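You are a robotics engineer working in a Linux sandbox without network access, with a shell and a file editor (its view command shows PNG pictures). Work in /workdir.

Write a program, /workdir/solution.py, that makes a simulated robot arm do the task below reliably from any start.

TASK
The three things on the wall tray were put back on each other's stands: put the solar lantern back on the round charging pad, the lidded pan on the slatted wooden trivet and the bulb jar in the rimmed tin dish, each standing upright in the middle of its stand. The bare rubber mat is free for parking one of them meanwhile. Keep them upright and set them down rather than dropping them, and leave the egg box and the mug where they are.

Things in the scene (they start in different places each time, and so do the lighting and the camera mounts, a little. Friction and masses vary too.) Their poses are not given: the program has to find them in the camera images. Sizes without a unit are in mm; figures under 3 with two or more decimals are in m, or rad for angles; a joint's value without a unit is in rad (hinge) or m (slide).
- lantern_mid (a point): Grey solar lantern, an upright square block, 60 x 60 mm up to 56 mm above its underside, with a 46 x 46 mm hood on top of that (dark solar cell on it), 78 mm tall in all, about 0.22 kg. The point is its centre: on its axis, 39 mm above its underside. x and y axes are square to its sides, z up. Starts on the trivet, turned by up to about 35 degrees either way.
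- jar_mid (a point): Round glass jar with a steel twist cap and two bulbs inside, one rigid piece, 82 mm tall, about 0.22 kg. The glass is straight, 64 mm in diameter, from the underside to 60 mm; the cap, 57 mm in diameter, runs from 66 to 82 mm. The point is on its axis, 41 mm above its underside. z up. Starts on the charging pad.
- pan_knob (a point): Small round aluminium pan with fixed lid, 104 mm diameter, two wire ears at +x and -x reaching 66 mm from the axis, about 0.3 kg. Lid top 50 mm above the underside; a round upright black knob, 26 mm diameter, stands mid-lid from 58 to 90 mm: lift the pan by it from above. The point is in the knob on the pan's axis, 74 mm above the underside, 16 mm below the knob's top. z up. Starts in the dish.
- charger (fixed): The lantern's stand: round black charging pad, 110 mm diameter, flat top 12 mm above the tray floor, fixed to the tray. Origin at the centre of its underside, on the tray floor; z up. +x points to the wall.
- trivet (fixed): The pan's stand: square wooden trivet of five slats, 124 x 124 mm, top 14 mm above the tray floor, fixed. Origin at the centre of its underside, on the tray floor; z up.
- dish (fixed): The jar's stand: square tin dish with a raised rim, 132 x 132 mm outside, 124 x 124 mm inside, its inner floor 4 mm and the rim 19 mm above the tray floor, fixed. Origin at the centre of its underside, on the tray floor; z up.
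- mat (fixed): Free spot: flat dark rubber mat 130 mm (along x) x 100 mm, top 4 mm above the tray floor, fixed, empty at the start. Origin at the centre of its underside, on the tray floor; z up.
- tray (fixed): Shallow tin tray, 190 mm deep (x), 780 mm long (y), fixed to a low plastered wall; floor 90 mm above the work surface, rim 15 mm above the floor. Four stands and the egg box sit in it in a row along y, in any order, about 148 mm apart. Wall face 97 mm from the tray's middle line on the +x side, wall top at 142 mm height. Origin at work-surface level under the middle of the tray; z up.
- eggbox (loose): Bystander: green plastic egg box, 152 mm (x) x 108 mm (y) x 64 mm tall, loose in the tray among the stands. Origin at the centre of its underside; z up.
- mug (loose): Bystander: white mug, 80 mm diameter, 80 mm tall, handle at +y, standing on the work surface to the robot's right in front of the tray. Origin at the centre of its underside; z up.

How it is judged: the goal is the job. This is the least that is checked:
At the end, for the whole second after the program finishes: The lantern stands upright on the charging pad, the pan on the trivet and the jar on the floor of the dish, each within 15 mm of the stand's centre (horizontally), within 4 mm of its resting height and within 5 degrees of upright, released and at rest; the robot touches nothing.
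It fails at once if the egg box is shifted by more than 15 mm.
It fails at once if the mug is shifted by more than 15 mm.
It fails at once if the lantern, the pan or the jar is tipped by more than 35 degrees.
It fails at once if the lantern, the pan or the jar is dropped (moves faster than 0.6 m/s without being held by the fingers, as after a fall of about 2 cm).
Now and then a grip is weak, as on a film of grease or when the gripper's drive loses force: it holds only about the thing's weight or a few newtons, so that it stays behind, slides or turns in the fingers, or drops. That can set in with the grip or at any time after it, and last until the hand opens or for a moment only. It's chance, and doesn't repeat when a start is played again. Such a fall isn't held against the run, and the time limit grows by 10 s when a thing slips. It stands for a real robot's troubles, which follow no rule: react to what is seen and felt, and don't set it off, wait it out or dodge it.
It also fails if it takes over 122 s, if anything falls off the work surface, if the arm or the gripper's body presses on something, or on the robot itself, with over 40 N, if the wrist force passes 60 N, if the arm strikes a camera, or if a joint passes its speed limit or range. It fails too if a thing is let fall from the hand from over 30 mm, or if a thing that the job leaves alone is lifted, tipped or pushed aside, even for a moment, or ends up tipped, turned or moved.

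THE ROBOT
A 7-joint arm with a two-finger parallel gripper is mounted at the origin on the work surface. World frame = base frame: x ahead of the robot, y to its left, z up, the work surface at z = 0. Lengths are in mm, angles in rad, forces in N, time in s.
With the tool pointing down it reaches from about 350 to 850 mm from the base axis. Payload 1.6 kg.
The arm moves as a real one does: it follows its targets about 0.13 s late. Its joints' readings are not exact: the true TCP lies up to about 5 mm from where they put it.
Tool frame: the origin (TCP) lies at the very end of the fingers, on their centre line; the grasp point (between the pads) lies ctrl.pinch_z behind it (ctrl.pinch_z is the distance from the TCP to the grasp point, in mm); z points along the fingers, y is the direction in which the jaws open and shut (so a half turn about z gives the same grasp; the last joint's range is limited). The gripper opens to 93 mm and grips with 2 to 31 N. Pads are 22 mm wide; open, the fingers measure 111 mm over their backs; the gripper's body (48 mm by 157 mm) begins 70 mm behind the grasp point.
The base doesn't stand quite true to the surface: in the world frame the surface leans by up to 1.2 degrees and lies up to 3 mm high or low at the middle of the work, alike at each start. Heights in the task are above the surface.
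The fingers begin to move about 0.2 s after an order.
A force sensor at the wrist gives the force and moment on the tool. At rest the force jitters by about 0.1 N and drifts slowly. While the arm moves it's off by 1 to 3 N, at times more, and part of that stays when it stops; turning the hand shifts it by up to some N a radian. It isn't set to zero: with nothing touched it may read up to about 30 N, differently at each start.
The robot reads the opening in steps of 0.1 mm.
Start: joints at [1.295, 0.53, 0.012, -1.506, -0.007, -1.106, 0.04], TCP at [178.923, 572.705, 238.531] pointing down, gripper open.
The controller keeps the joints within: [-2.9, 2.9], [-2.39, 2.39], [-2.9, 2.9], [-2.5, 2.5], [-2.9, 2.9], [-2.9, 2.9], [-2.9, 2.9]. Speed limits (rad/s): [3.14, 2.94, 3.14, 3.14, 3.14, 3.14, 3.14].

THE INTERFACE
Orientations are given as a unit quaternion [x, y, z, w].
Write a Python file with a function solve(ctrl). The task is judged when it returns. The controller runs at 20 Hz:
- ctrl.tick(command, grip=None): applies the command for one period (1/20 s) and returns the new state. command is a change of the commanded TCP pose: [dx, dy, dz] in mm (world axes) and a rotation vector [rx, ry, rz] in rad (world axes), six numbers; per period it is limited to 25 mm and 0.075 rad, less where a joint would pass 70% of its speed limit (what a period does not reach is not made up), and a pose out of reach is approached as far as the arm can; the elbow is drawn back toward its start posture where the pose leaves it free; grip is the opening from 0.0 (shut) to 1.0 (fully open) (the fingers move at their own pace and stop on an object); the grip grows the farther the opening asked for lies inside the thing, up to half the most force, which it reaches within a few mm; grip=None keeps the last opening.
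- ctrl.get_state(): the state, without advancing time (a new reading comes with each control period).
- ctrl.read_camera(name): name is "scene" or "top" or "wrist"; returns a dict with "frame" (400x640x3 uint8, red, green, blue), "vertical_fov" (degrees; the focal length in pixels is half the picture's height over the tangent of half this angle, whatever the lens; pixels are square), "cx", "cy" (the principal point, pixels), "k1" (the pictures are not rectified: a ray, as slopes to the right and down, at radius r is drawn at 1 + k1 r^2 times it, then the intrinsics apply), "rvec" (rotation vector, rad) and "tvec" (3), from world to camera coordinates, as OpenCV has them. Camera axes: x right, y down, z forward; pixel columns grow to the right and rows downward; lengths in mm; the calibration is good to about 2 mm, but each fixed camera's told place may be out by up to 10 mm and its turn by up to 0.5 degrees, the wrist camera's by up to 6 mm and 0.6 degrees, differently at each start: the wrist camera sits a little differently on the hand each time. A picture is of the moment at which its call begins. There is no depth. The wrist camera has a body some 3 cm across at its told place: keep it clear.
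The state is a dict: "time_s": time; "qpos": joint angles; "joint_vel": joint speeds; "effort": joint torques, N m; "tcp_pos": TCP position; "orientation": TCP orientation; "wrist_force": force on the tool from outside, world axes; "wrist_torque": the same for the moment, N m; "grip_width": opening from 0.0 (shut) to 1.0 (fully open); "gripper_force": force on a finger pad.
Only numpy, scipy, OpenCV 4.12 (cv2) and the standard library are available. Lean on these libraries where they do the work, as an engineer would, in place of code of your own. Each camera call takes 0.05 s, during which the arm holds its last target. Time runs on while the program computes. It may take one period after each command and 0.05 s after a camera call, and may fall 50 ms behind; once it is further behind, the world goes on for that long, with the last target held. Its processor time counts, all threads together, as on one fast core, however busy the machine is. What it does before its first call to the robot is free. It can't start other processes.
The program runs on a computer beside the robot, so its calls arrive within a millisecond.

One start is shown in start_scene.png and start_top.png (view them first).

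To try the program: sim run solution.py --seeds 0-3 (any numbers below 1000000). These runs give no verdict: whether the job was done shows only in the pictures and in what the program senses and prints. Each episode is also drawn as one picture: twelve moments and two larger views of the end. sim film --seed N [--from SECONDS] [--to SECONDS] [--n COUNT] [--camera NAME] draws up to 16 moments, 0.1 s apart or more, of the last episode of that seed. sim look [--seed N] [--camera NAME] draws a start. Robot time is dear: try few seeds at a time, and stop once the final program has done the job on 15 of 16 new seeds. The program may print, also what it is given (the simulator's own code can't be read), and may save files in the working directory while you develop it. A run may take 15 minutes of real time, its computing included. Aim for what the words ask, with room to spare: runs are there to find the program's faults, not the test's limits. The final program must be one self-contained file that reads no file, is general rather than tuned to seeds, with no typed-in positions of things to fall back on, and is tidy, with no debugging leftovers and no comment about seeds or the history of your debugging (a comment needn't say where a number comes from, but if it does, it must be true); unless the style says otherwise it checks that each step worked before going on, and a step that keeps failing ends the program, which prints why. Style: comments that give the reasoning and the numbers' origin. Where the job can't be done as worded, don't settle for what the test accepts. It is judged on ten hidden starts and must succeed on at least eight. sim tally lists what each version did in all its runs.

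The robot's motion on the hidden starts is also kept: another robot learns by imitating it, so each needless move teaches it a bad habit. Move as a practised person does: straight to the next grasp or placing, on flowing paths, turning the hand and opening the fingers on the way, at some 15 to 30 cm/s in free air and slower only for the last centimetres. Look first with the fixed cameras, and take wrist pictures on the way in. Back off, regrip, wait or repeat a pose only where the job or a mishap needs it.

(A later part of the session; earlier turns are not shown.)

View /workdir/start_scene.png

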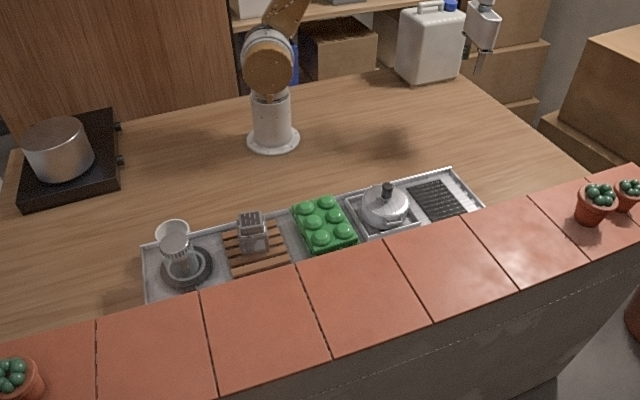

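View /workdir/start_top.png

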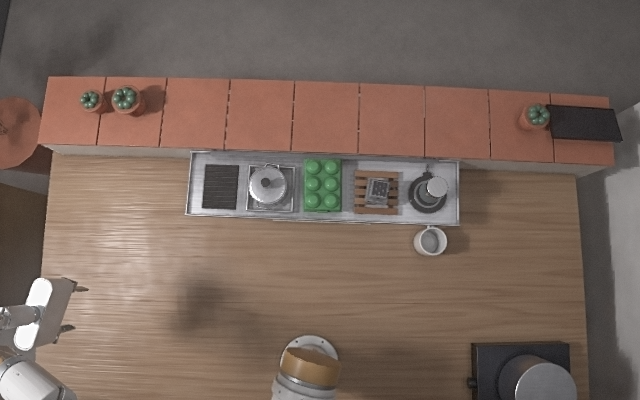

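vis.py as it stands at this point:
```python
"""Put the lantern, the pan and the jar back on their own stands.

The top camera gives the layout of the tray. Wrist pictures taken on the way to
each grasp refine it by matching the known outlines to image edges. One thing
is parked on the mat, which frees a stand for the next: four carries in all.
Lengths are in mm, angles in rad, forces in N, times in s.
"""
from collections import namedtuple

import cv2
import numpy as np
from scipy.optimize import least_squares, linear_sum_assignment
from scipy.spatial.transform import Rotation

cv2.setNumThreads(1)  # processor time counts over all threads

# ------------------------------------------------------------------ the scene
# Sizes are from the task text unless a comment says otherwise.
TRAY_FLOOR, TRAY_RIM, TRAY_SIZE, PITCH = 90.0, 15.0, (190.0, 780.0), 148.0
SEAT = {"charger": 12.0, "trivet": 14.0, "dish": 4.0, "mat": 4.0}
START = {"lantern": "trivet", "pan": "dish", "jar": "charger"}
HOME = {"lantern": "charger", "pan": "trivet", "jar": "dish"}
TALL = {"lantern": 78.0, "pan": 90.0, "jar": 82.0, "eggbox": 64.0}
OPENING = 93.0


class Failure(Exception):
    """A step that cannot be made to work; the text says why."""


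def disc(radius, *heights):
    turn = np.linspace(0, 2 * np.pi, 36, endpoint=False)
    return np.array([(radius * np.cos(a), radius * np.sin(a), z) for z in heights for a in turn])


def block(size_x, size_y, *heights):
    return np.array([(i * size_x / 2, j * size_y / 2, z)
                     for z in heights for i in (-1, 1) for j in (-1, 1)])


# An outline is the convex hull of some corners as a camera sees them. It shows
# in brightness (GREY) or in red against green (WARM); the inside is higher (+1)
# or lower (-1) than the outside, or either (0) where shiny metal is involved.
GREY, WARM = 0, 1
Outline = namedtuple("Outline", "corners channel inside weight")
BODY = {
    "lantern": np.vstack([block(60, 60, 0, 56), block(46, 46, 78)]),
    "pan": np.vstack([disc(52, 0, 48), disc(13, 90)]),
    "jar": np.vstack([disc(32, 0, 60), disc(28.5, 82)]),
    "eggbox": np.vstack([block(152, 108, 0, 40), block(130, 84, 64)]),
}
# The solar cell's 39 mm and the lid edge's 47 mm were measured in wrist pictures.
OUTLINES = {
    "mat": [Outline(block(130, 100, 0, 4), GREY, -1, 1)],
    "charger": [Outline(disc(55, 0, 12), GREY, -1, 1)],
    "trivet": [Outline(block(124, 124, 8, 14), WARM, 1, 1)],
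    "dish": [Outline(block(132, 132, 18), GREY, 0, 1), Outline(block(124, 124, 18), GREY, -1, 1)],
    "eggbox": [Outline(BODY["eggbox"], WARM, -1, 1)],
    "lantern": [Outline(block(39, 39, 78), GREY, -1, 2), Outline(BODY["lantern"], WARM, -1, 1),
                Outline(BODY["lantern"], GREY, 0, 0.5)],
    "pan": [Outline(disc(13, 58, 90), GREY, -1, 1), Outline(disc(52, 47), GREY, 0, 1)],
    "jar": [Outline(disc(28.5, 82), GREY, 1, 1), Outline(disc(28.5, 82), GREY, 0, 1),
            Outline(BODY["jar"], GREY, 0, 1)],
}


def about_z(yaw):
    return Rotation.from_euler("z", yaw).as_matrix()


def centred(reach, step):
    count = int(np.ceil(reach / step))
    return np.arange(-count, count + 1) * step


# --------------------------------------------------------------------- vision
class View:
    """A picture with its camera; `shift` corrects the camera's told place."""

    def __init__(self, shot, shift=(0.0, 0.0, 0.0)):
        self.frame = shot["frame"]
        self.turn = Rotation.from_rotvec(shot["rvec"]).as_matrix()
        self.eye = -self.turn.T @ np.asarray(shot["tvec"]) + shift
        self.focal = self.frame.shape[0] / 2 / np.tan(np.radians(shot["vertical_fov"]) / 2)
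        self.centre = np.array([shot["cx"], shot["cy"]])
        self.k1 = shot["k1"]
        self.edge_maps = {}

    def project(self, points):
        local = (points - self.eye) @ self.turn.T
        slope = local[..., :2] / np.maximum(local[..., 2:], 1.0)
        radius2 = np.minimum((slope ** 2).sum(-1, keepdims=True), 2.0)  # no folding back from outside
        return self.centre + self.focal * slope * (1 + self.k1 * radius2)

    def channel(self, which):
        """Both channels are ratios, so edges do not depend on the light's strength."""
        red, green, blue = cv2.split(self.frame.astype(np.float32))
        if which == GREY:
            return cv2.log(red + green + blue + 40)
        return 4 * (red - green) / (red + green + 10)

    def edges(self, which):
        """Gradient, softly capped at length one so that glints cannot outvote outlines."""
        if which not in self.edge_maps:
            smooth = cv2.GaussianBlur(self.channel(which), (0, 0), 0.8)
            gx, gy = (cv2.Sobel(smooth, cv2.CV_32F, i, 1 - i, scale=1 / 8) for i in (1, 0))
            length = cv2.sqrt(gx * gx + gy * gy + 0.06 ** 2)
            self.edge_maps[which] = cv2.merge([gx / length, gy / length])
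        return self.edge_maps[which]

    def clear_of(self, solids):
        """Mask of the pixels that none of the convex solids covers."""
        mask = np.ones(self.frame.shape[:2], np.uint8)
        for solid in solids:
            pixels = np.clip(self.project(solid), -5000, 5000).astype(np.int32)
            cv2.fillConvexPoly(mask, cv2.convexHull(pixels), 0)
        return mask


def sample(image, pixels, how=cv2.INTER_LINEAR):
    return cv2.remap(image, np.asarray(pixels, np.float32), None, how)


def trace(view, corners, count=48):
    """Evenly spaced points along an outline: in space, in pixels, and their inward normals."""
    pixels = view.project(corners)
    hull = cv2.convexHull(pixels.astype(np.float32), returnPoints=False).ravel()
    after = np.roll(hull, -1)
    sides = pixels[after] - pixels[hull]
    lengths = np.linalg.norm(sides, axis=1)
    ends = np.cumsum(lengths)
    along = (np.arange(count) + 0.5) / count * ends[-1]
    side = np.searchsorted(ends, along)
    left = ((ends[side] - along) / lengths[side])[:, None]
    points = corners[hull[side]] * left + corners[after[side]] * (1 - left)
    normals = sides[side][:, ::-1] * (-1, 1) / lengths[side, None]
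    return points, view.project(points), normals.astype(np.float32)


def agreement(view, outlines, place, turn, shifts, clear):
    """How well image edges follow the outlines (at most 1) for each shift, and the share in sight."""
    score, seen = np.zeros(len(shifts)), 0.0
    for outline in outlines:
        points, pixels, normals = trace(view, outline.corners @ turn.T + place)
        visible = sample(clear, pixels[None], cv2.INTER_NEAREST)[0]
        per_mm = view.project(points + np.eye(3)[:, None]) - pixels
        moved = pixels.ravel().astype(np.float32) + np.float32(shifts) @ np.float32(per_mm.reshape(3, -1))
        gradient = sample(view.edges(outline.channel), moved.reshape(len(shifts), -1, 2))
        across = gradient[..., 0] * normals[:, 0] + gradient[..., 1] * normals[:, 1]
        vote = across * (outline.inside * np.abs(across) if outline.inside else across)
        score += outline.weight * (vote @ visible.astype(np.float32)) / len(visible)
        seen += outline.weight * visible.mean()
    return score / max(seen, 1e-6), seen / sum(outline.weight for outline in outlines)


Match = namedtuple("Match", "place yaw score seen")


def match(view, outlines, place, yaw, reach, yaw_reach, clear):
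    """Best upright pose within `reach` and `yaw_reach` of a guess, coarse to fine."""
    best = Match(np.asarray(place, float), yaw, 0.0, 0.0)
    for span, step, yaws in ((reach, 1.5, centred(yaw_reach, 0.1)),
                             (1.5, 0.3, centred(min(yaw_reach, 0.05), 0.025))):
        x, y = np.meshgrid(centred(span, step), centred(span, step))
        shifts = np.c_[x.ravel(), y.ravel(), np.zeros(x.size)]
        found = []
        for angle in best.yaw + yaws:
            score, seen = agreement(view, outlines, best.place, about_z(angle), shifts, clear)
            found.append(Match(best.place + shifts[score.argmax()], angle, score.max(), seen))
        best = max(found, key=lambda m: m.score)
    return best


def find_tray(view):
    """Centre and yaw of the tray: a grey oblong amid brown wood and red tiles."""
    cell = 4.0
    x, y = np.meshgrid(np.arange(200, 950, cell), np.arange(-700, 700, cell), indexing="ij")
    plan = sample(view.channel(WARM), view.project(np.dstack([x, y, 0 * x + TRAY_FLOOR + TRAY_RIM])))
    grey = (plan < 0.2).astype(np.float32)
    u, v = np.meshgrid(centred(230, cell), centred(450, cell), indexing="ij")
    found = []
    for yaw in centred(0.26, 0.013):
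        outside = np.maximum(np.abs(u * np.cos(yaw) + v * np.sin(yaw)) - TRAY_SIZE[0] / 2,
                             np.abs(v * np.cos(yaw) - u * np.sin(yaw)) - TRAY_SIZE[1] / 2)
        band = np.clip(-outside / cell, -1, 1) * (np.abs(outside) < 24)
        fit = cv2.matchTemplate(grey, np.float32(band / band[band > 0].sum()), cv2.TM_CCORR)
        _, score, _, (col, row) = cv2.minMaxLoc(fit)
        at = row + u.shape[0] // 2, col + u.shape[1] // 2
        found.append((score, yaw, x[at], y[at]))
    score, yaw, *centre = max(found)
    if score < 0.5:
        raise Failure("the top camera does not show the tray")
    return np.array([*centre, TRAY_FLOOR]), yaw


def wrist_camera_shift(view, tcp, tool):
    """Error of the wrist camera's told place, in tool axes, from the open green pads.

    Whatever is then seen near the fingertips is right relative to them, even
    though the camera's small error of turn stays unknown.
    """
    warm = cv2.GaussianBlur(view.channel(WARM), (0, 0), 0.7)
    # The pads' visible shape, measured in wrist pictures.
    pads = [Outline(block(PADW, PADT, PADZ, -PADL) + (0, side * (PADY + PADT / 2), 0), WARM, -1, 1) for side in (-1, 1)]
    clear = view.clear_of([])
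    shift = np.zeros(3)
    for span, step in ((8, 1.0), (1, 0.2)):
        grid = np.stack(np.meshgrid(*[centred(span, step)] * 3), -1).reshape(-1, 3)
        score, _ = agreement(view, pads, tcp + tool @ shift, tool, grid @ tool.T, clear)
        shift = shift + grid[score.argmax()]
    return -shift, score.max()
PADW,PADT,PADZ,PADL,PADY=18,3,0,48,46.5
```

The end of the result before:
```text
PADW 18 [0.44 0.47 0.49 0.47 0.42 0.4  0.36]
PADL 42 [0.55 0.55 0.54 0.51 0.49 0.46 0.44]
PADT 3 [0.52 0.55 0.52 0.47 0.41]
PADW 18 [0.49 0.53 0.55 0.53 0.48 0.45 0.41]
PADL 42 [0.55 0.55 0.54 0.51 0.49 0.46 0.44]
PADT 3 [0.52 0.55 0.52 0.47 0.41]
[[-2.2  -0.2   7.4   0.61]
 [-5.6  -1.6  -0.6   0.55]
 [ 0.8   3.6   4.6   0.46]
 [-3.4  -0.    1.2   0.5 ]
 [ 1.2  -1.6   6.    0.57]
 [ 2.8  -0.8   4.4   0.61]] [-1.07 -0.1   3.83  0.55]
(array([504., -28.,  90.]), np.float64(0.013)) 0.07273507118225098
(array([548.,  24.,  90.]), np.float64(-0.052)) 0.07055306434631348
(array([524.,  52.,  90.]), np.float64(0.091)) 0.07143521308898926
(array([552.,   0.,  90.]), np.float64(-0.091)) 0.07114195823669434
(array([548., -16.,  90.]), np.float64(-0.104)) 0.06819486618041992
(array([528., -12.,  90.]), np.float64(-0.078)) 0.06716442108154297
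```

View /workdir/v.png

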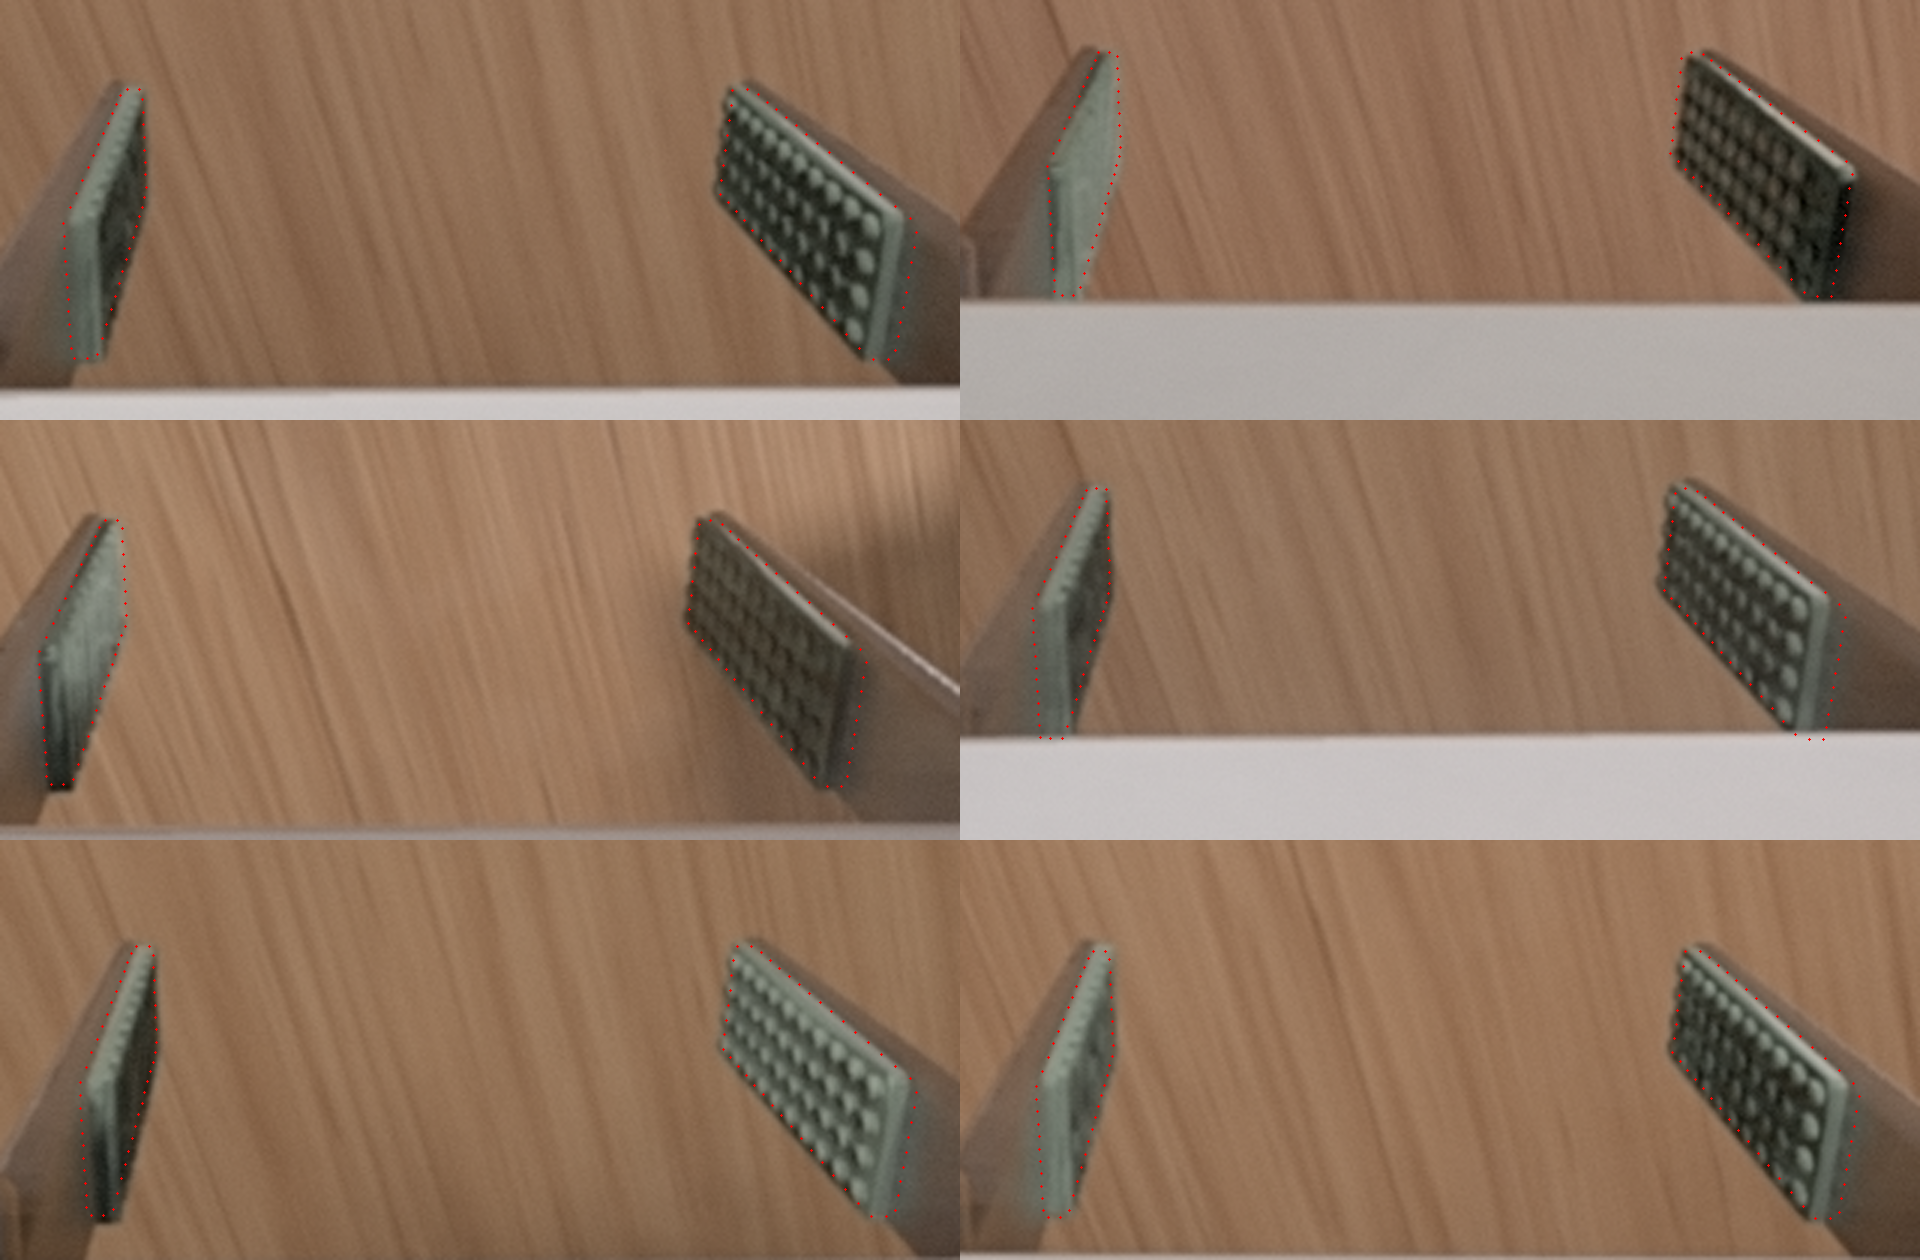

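```bash
cd /workdir; python3 - <<'E'
s=open('vis.py').read()
s=s[:s.index('    warm = cv2.GaussianBlur(view.channel(WARM), (0, 0), 0.7)')]
s+='''    # The green part of a pad as measured in wrist pictures: 18 x 3 x 41 mm.
    pads = [Outline(block(18, 3, -2, -43) + (0, side * (OPENING / 2 + 1), 0), WARM, -1, 1)
            for side in (-1, 1)]
    shift = np.zeros(3)
    for span, step in ((8, 1.0), (1, 0.2)):
        grid = np.stack(np.meshgrid(*[centred(span, step)] * 3), -1).reshape(-1, 3)
        score, _ = agreement(view, pads, tcp + tool @ shift, tool, grid @ tool.T, view.clear_of([]))
        shift = shift + grid[score.argmax()]
    if score.max() < 0.2:
        raise Failure("the wrist camera does not show the finger pads")
    return -shift


# A sighting is a line of sight through an item's axis: where it crosses the item's
# nominal height, how far it leans per mm of height, and its standard deviation.
Sighting = namedtuple("Sighting", "xy lean sigma from_top")


class Item:
    """A stand, a thing or the egg box; `level` is its underside's height above the work surface."""

    def __init__(self, name, xy, level, yaw):
        self.name, self.level, self.yaw = name, level, yaw
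        self.place = np.array([*xy, level], float)
        self.sightings = []

    def solid(self):
        return BODY[self.name] @ about_z(self.yaw).T + self.place

    def note(self, view, found, from_top=False):
        ray = found.place + (0, 0, 0.8 * TALL.get(self.name, 10.0)) - view.eye
        lean = ray[:2] / ray[2]
        sigma = 3.0 if from_top else 0.5 + 0.008 * np.linalg.norm(ray[:2])
        xy = found.place[:2] + lean * (self.level - found.place[2])
        self.sightings.append(Sighting(xy, lean, sigma, from_top))
        self.place, self.yaw = found.place, found.yaw


class Scene:
    """Where everything is, in the frame of the arm's own readings."""

    def __init__(self, top):
        self.centre, self.yaw = find_tray(top)
        self.along = about_z(self.yaw)[:, 1]
        self.rise = np.zeros(2)  # of the surface at the tray's middle, and per mm along the tray
        self.registered = False  # whether the wrist camera has measured the top camera's offset
        self.items = {}
        clear = top.clear_of([])
        names = [*SEAT, "eggbox"]
        slots = [self.centre + k * PITCH * self.along for k in range(-2, 3)]
        table = [[self.try_slot(top, name, slot, clear) for slot in slots] for name in names]
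        scores = [[np.mean([found.score for found in cell.values()]) for cell in row] for row in table]
        for row, column in zip(*linear_sum_assignment(scores, maximize=True)):
            if scores[row][column] < 0.2:
                raise Failure(f"the top camera does not show the {names[row]}")
            for name, found in table[row][column].items():
                self.items[name] = Item(name, found.place[:2], found.place[2], found.yaw)
        for thing, stand in START.items():
            place = self[stand].place + (0, 0, SEAT[stand])
            found = match(top, OUTLINES[thing], place, self.yaw, 14, 0.7 * (thing == "lantern"), clear)
            self.items[thing] = Item(thing, place[:2], place[2], found.yaw)
            self[thing].note(top, found, from_top=True)
        clear = top.clear_of([self[thing].solid() for thing in START])
        for name in names:
            found = match(top, OUTLINES[name], self[name].place, self.yaw, 6, 0.1 * (name != "charger"), clear)
            self[name].note(top, found, from_top=True)

    def __getitem__(self, name):
        return self.items[name]

    def try_slot(self, top, name, slot, clear):
        """Matches that speak for `name` being in a slot. The faint dish is known by the pan in it."""
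        found = {name: match(top, OUTLINES[name], slot, self.yaw, 20, 0, clear)}
        if name == "dish":
            found["pan"] = match(top, OUTLINES["pan"], slot + (0, 0, SEAT[name]), 0, 24, 0, clear)
        return found

    def height(self, xy, level):
        """World z of a point `level` above the leaning work surface."""
        return level + self.rise @ (1, (xy[:2] - self.centre[:2]) @ self.along[:2])

    def observe(self, view, names, hand):
        """Refine the named items from a wrist picture; returns those recognised in it."""
        recognised = []
        for name in names:
            item = self[name]
            clear = view.clear_of(hand + [self[other].solid() for other in BODY if other != name])
            if agreement(view, OUTLINES[name], item.place, about_z(item.yaw), np.zeros((1, 3)), clear)[1] < 0.5:
                continue
            reach = 7 if self.registered else 27
            yaw_reach = 0.1 * (self.registered and name not in ("jar", "pan", "charger"))
            found = match(view, OUTLINES[name], item.place, item.yaw, reach, yaw_reach, clear)
            DEBUG(view, item, found)
            if found.score > 0.25 and found.seen > 0.5:
                item.note(view, found)
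                recognised.append(name)
        if recognised:
            self.registered = True
            self.adjust()
        return recognised

    def adjust(self):
        """Robust least squares over all sightings.

        Besides the items' places it finds the surface's height and lean (from
        parallax) and the top camera's offset, turn and scale, which corrects
        the items that the wrist camera has not seen yet.
        """
        spread = np.array([3, 0.012, 12, 12, 0.006, 0.008])  # from the stated error bounds
        size = len(spread) + 2 * len(self.items)
        rows, wanted = [np.eye(len(spread), size) / spread[:, None]], [np.zeros(len(spread))]
        for index, item in enumerate(self.items.values()):
            for xy, lean, sigma, from_top in item.sightings:
                arm = xy - self.centre[:2]
                row = np.eye(2, size, len(spread) + 2 * index)
                row[:, :2] = -np.outer(lean, (1, arm @ self.along[:2]))
                if from_top:
                    row[:, 2:6] = [[1, 0, -arm[1], arm[0]], [0, 1, arm[0], arm[1]]]
                rows.append(row / sigma)
                wanted.append(xy / sigma)
        rows, wanted = np.vstack(rows), np.concatenate(wanted)
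        weight = np.ones(len(wanted))
        for _ in range(6):
            fit = np.linalg.lstsq(rows * weight[:, None], wanted * weight, rcond=None)[0]
            weight = (1 + ((rows @ fit - wanted) / 2) ** 2) ** -0.5  # Cauchy loss
        self.rise = fit[:2]
        for item, xy in zip(self.items.values(), fit[len(spread):].reshape(-1, 2)):
            item.place = np.array([*xy, self.height(xy, item.level)])
def DEBUG(*a): pass
'''
s=s.replace("least_squares, linear","linear")
open('vis.py','w').write(s)
E
cat > t2.py <<'E'
import pickle,glob,time,vis
from vis import *
np.set_printoptions(precision=1,suppress=True,linewidth=200)
F=sorted(glob.glob('d/fly*'));O=[pickle.load(open(f,'rb')) for f in F]
def draw(v,S,k=1):
    im=cv2.resize(v.frame[...,::-1],None,fx=k,fy=k,interpolation=cv2.INTER_CUBIC)
    for n,it in S.items.items():
        for ol in OUTLINES[n]:
            for p in trace(v,ol.corners@about_z(it.yaw).T+it.place)[1]: cv2.circle(im,np.int32((p+.5)*k),1,(0,0,255) if n in START else (0,255,255),-1)
    return im
A=[];B=[]
for o in O:
    L={}
    vis.DEBUG=lambda v,it,f:L.setdefault(it.name,[]).append(f)
    s=o['state'];sh=wrist_camera_shift(View(o['wrist']),s['tcp_pos'],Rotation.from_quat(s['orientation']).as_matrix())
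    t=time.time();top=View(o['top']);S=Scene(top);print('shift',sh,'t',time.time()-t)
    A.append(draw(top,S,3)[360:720,480:1440]);P0={n:(i.place,i.yaw) for n,i in S.items.items()};T=[]
    for k,(s,c) in enumerate(o['w'][:10]):
        R=Rotation.from_quat(s['orientation']).as_matrix();v=View(c,R@sh)
        hand=[(np.vstack([block(24,14,2)+(0,y*50,0),block(30,40,-80)+(0,y*64,0)]))@R.T+s['tcp_pos'] for y in(-1,1)]
        t=time.time();S.observe(v,list(S.items),hand);T.append(time.time()-t)
        if k in(3,5,7):B.append(draw(v,S)[:250])
    print(S.rise*[1,1000],max(T))
    for n,i in S.items.items():
        d=about_z(S.yaw).T@(P0[n][0]-(P0[START[n]][0] if n in START else S.centre))
        print('%8s'%n,d[:2],'top',(P0[n][0]-i.place)[:2],'%.0f %.0f'%(np.degrees(P0[n][1]-i.yaw),np.degrees(i.yaw-S.yaw)),' '.join('%.2f(%.1f,%.1f)'%(f.score,*(f.place-i.place)[:2]) for f in L.get(n,[])))
cv2.imwrite('v.png',np.vstack([np.hstack(A[i:i+2]) for i in (0,2,4)]))
cv2.imwrite('v2.png',np.vstack([np.hstack(B[i:i+3]) for i in range(0,18,3)]))
E
python3 t2.py
```

View /workdir/v.png

View /workdir/v2.png

```text
shift [-2.8 -0.   7.2] t 0.14797449111938477
[-3.1  1.2] 0.01715874671936035
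 charger [ 0.9 -1.2] top [ 5.7 -4.6] 0 0 0.58(2.4,2.3) 0.60(1.6,1.4) 0.64(0.9,-0.4) 0.58(0.0,-0.1) 0.64(-0.0,-0.1) 0.72(-0.7,0.7) 0.77(-0.8,1.0) 0.82(-0.8,1.7)
  trivet [  -5.7 -298.3] top [ 5.7 -5.5] 0 0 0.61(0.4,2.0) 0.61(0.0,0.5) 0.57(0.2,-0.1) 0.56(0.0,0.1)
    dish [ -3.9 299.1] top [ 1.8 -3.2] 1 -0 0.52(-0.3,-1.1) 0.58(-0.4,0.0) 0.59(0.1,0.2) 0.59(0.2,0.4) 0.70(0.0,0.5) 0.59(-0.6,0.9)
     pan [-1.9 -5.4] top [ 2.6 -2.5] 0 0 0.52(-2.5,2.6) 0.44(-1.3,1.4) 0.51(0.6,0.8) 0.52(0.5,-0.5) 0.55(-0.2,-1.3) 0.61(-1.5,0.2)
     mat [  4.2 150.9] top [ 4.7 -3. ] 0 0 0.83(-0.2,1.2) 0.84(0.3,1.1) 0.88(0.5,0.3) 0.89(0.1,0.0) 0.91(-0.4,-0.0) 0.93(-0.8,0.3)
  eggbox [  -3.  -146.8] top [ 8.5 -4.1] 0 -1 0.60(0.7,7.2) 0.68(0.4,0.9) 0.74(-0.2,-0.2) 0.72(-0.2,0.1) 0.61(0.0,-3.3)
 lantern [-3.3 -2.4] top [ 7.2 -5.2] 0 6 0.50(0.5,2.9) 0.51(0.0,0.4) 0.52(0.1,-0.0) 0.48(-0.2,-0.1)
     jar [-3.2  7.8] top [ 4.2 -2.4] 0 0 0.36(0.3,0.5) 0.42(2.5,0.2) 0.39(-0.6,-0.3) 0.54(-1.0,-0.6) 0.60(-0.8,0.6)
shift [-6.2 -1.4 -0. ] t 0.1297757625579834
[0.8 6.3] 0.021608591079711914
 charger [ -0.5 294.8] top [0.6 3. ] 0 0 0.72(1.8,-0.6) 0.76(-0.0,-0.0) 0.66(-0.2,0.1) 0.60(0.6,0.2) 0.59(1.1,-0.0)
  trivet [  -9.1 -151.5] top [-1.   3.6] 1 0 0.61(0.0,3.8) 0.62(-0.3,0.9) 0.59(-0.1,0.6) 0.61(0.0,-0.5) 0.62(0.4,-0.3) 0.61(0.5,-0.0)
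    dish [   2.7 -295.6] top [10.5  4.3] -1 0 0.55(1.0,1.4) 0.58(-0.4,-0.2) 0.60(-0.1,-0.1) 0.53(-0.0,0.4)
     pan [-8.4 -6.1] top [0.5 2.9] 0 0 0.52(-0.8,2.2) 0.54(-0.4,0.1) 0.53(-0.3,-0.3) 0.48(1.0,0.4)
     mat [ 11.9 151. ] top [1.5 4.1] -1 1 0.87(0.0,-0.7) 0.89(-0.7,0.0) 0.91(0.0,0.4) 0.89(-0.1,-0.2) 0.91(0.4,-0.4) 0.89(0.7,-2.2)
  eggbox [11.3 -2.7] top [7.7 4.6] -3 1 0.67(0.2,-7.2) 0.52(-0.4,-5.0) 0.67(0.3,2.8) 0.49(-1.2,-1.2) 0.43(-1.1,-7.2) 0.48(-0.6,8.2)
 lantern [ 7.8 -5.9] top [1.5 4.9] 1 26 0.54(-0.2,0.1) 0.52(-0.2,0.5) 0.55(0.1,-0.2) 0.53(0.2,-0.0) 0.48(0.3,0.3)
     jar [-6.4  7.5] top [1.2 3.6] 0 0 0.51(0.2,-0.6) 0.39(-0.1,0.8) 0.37(1.8,-0.2)
shift [0.2 3.8 4.6] t 0.13518047332763672
[-2.3  0.4] 0.027884721755981445
 charger [  -5.8 -299.7] top [-3.3 16.4] 0 0 0.35(4.9,0.8) 0.27(3.6,2.4) 0.37(-0.4,-0.2) 0.43(-0.4,-0.0) 0.42(0.2,0.0)
  trivet [ 5.8 -2.6] top [-4.7 16.3] 0 0 0.64(1.0,0.8) 0.66(1.3,0.5) 0.63(0.8,0.0) 0.63(0.1,0.1) 0.67(-1.0,-0.2) 0.71(-1.7,-0.3) 0.65(-2.0,-0.6)
    dish [ -6.8 293.6] top [-8.1 17.3] 0 0 0.51(-0.6,0.5) 0.49(0.3,0.4) 0.57(0.1,-0.3) 0.55(-0.1,0.2) 0.60(-1.3,0.8) 0.51(-2.6,1.2)
     pan [-0.8 -5.6] top [-5.9 16.1] 0 0 0.43(-0.2,2.0) 0.45(-0.4,1.0) 0.53(0.1,-0.3) 0.48(0.1,-0.4) 0.44(-1.1,-0.3)
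     mat [  -1.7 -149.7] top [-4. 17.] 0 0 0.83(1.5,1.2) 0.87(0.9,0.1) 0.88(0.2,-0.1) 0.90(-0.8,-0.2) 0.91(-0.7,0.2) 0.90(-0.8,0.3)
  eggbox [ 11.5 144.8] top [-0.5 17.8] 1 -1 0.53(0.4,4.5) 0.50(-0.0,1.2) 0.61(0.2,-0.2) 0.70(-0.1,-0.3) 0.60(-0.8,-0.3) 0.56(-1.1,0.0)
 lantern [-2.7  6.6] top [-6.1 14.9] 3 16 0.53(1.3,0.5) 0.56(0.6,-0.2) 0.56(0.0,0.1) 0.56(-1.1,0.3) 0.63(-1.5,1.5)
     jar [ 1.2 -0.4] top [-4.  19.3] 0 0 0.41(0.0,0.9) 0.46(-0.3,-0.3) 0.58(-0.4,0.1) 0.49(0.6,0.0)
shift [-4.   0.2  1. ] t 0.1333179473876953
[-3.7  1.4] 0.021915674209594727
 charger [  -4.1 -145.7] top [-2.5  2.3] 0 0 0.55(4.5,2.3) 0.67(1.8,0.3) 0.68(0.6,0.0) 0.67(-0.7,0.0) 0.64(-0.8,0.4) 0.65(-0.8,0.5)
  trivet [  8.1 151.5] top [-2.3  1.5] -1 0 0.55(4.0,22.5) 0.53(1.4,1.5) 0.53(0.6,1.2) 0.51(-0.5,0.1) 0.51(-0.8,0.3) 0.56(-1.7,0.0)
    dish [8.8 2.3] top [-2.9  3.6] 0 0 0.49(2.9,2.7) 0.55(1.9,1.2) 0.55(0.0,0.0) 0.62(-0.8,0.1) 0.65(-1.2,-0.2) 0.61(-1.7,-0.3)
     pan [0.4 1.8] top [-2.9  2.9] 0 0 0.42(1.7,5.3) 0.52(0.9,2.6) 0.51(0.1,0.5) 0.57(-0.7,-1.3) 0.54(-1.3,-1.3) 0.61(-2.0,-0.6)
     mat [   1.7 -294.3] top [-5.9  5.3] 0 0 0.87(0.9,0.8) 0.90(-0.0,-0.0) 0.90(-0.0,0.0) 0.87(-0.0,-0.2)
  eggbox [ 16.6 302.3] top [1.1 4.7] 0 1 0.68(-0.5,1.0) 0.65(-0.8,-0.5) 0.55(-2.2,-3.9)
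 lantern [-7.8 -0.1] top [-4.  2.] 3 1 0.44(0.5,0.2) 0.43(-1.0,2.2) 0.40(-0.8,1.8) 0.43(4.2,0.1) 0.42(-2.2,0.5) 0.24(-7.5,-8.6)
     jar [ 3.7 -0.9] top [-4.4  4. ] 0 0 0.43(1.6,1.2) 0.42(1.3,0.3) 0.55(-1.7,-0.2) 0.51(-0.1,0.3) 0.48(-0.2,-0.3)
shift [ 0.6 -1.4  5.6] t 0.1266782283782959
[-1.7 11.9] 0.023985624313354492
 charger [ -8.8 148.9] top [11.2  3.8] 0 0 0.63(0.7,0.2) 0.61(0.7,0.5) 0.57(0.7,1.8) 0.68(0.1,-0.6) 0.69(-0.6,0.4) 0.75(-1.1,0.8)
  trivet [ 6.7 -6.5] top [10.4  2.1] -0 0 0.64(1.4,2.8) 0.64(0.6,0.8) 0.62(0.6,0.2) 0.62(-0.0,-0.4) 0.65(-0.9,0.2) 0.63(-1.3,0.6) 0.68(-1.4,0.0)
    dish [   3.5 -298. ] top [ 7.2 -0.5] 1 0 0.52(1.7,1.0) 0.61(-0.1,-0.1) 0.59(-0.5,0.2) 0.64(0.4,-0.2)
     pan [3.2 1.2] top [9.8 2.9] 0 0 0.48(0.5,2.2) 0.49(-0.8,-0.0) 0.51(1.5,-0.0) 0.50(-0.9,-0.8)
     mat [   4.1 -149.7] top [10.1  3. ] 0 0 0.90(1.6,1.4) 0.90(1.2,0.5) 0.92(0.5,-0.0) 0.93(-0.0,0.0) 0.94(-0.4,-0.0) 0.94(-0.5,0.3)
  eggbox [ 12.3 300. ] top [16.1  7. ] 0 0 0.72(0.1,0.2) 0.72(0.2,-0.8) 0.54(0.3,6.2)
 lantern [2.1 2.6] top [12.3  2.6] -1 -6 0.52(1.0,0.7) 0.57(0.5,-0.2) 0.59(-0.2,-0.2) 0.43(-0.9,1.0) 0.36(-2.2,1.7)
     jar [6.8 7.3] top [11.4  3.5] 0 0 0.46(0.5,1.3) 0.37(0.9,0.2) 0.68(0.1,-0.1) 0.54(-0.3,-0.6) 0.64(-1.9,1.4)
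shift [ 2.2 -0.6  4. ] t 0.12556743621826172
[-2.4  2.5] 0.023085594177246094
 charger [ -10.3 -155.1] top [13.7  5.4] 0 0 0.64(1.0,4.7) 0.64(0.2,0.0) 0.58(-0.9,0.0) 0.62(0.0,0.7) 0.56(0.9,-1.3) 0.53(-0.3,0.2)
  trivet [  2.9 145.5] top [12.1  8.8] 1 -0 0.57(-0.6,0.8) 0.60(0.3,1.9) 0.59(0.2,2.5) 0.58(0.2,0.7) 0.60(0.1,-1.5) 0.55(-0.3,-1.6)
    dish [ 0.  -3.9] top [13.6  8. ] -1 -0 0.56(-1.1,2.6) 0.60(-1.0,2.1) 0.61(0.1,0.6) 0.59(-0.3,-0.1) 0.63(1.2,-0.7) 0.68(1.3,-0.8) 0.66(1.7,-0.9)
     pan [-2.8  1. ] top [14.   6.8] 0 0 0.49(0.5,2.9) 0.51(-0.1,0.9) 0.56(0.3,-0.8) 0.54(0.0,-1.5) 0.54(-0.0,2.2)
     mat [ 10.4 297.7] top [12.2 11.3] 0 -0 0.84(0.8,-1.0) 0.87(0.4,-0.5) 0.86(-0.0,0.1) 0.83(-0.4,0.8) 0.79(-0.4,-2.7) 0.84(-0.2,-3.6)
  eggbox [   3.4 -301.1] top [18.8  1.7] 0 -1 0.53(-1.4,-7.9) 0.53(-1.3,-7.3) 0.59(0.1,0.8) 0.66(0.5,1.3)
 lantern [5.6 5.3] top [13.5  8.9] 1 29 0.58(0.7,-2.0) 0.45(0.1,0.8) 0.47(-0.2,2.1) 0.46(0.0,0.6) 0.41(0.0,-0.4) 0.23(0.6,-1.1)
     jar [-3.1  5.2] top [13.6  6.2] 0 0 0.39(0.1,0.5) 0.38(-0.5,0.5) 0.45(0.1,-0.2) 0.46(0.4,-0.1) 0.44(-0.0,0.2)
```

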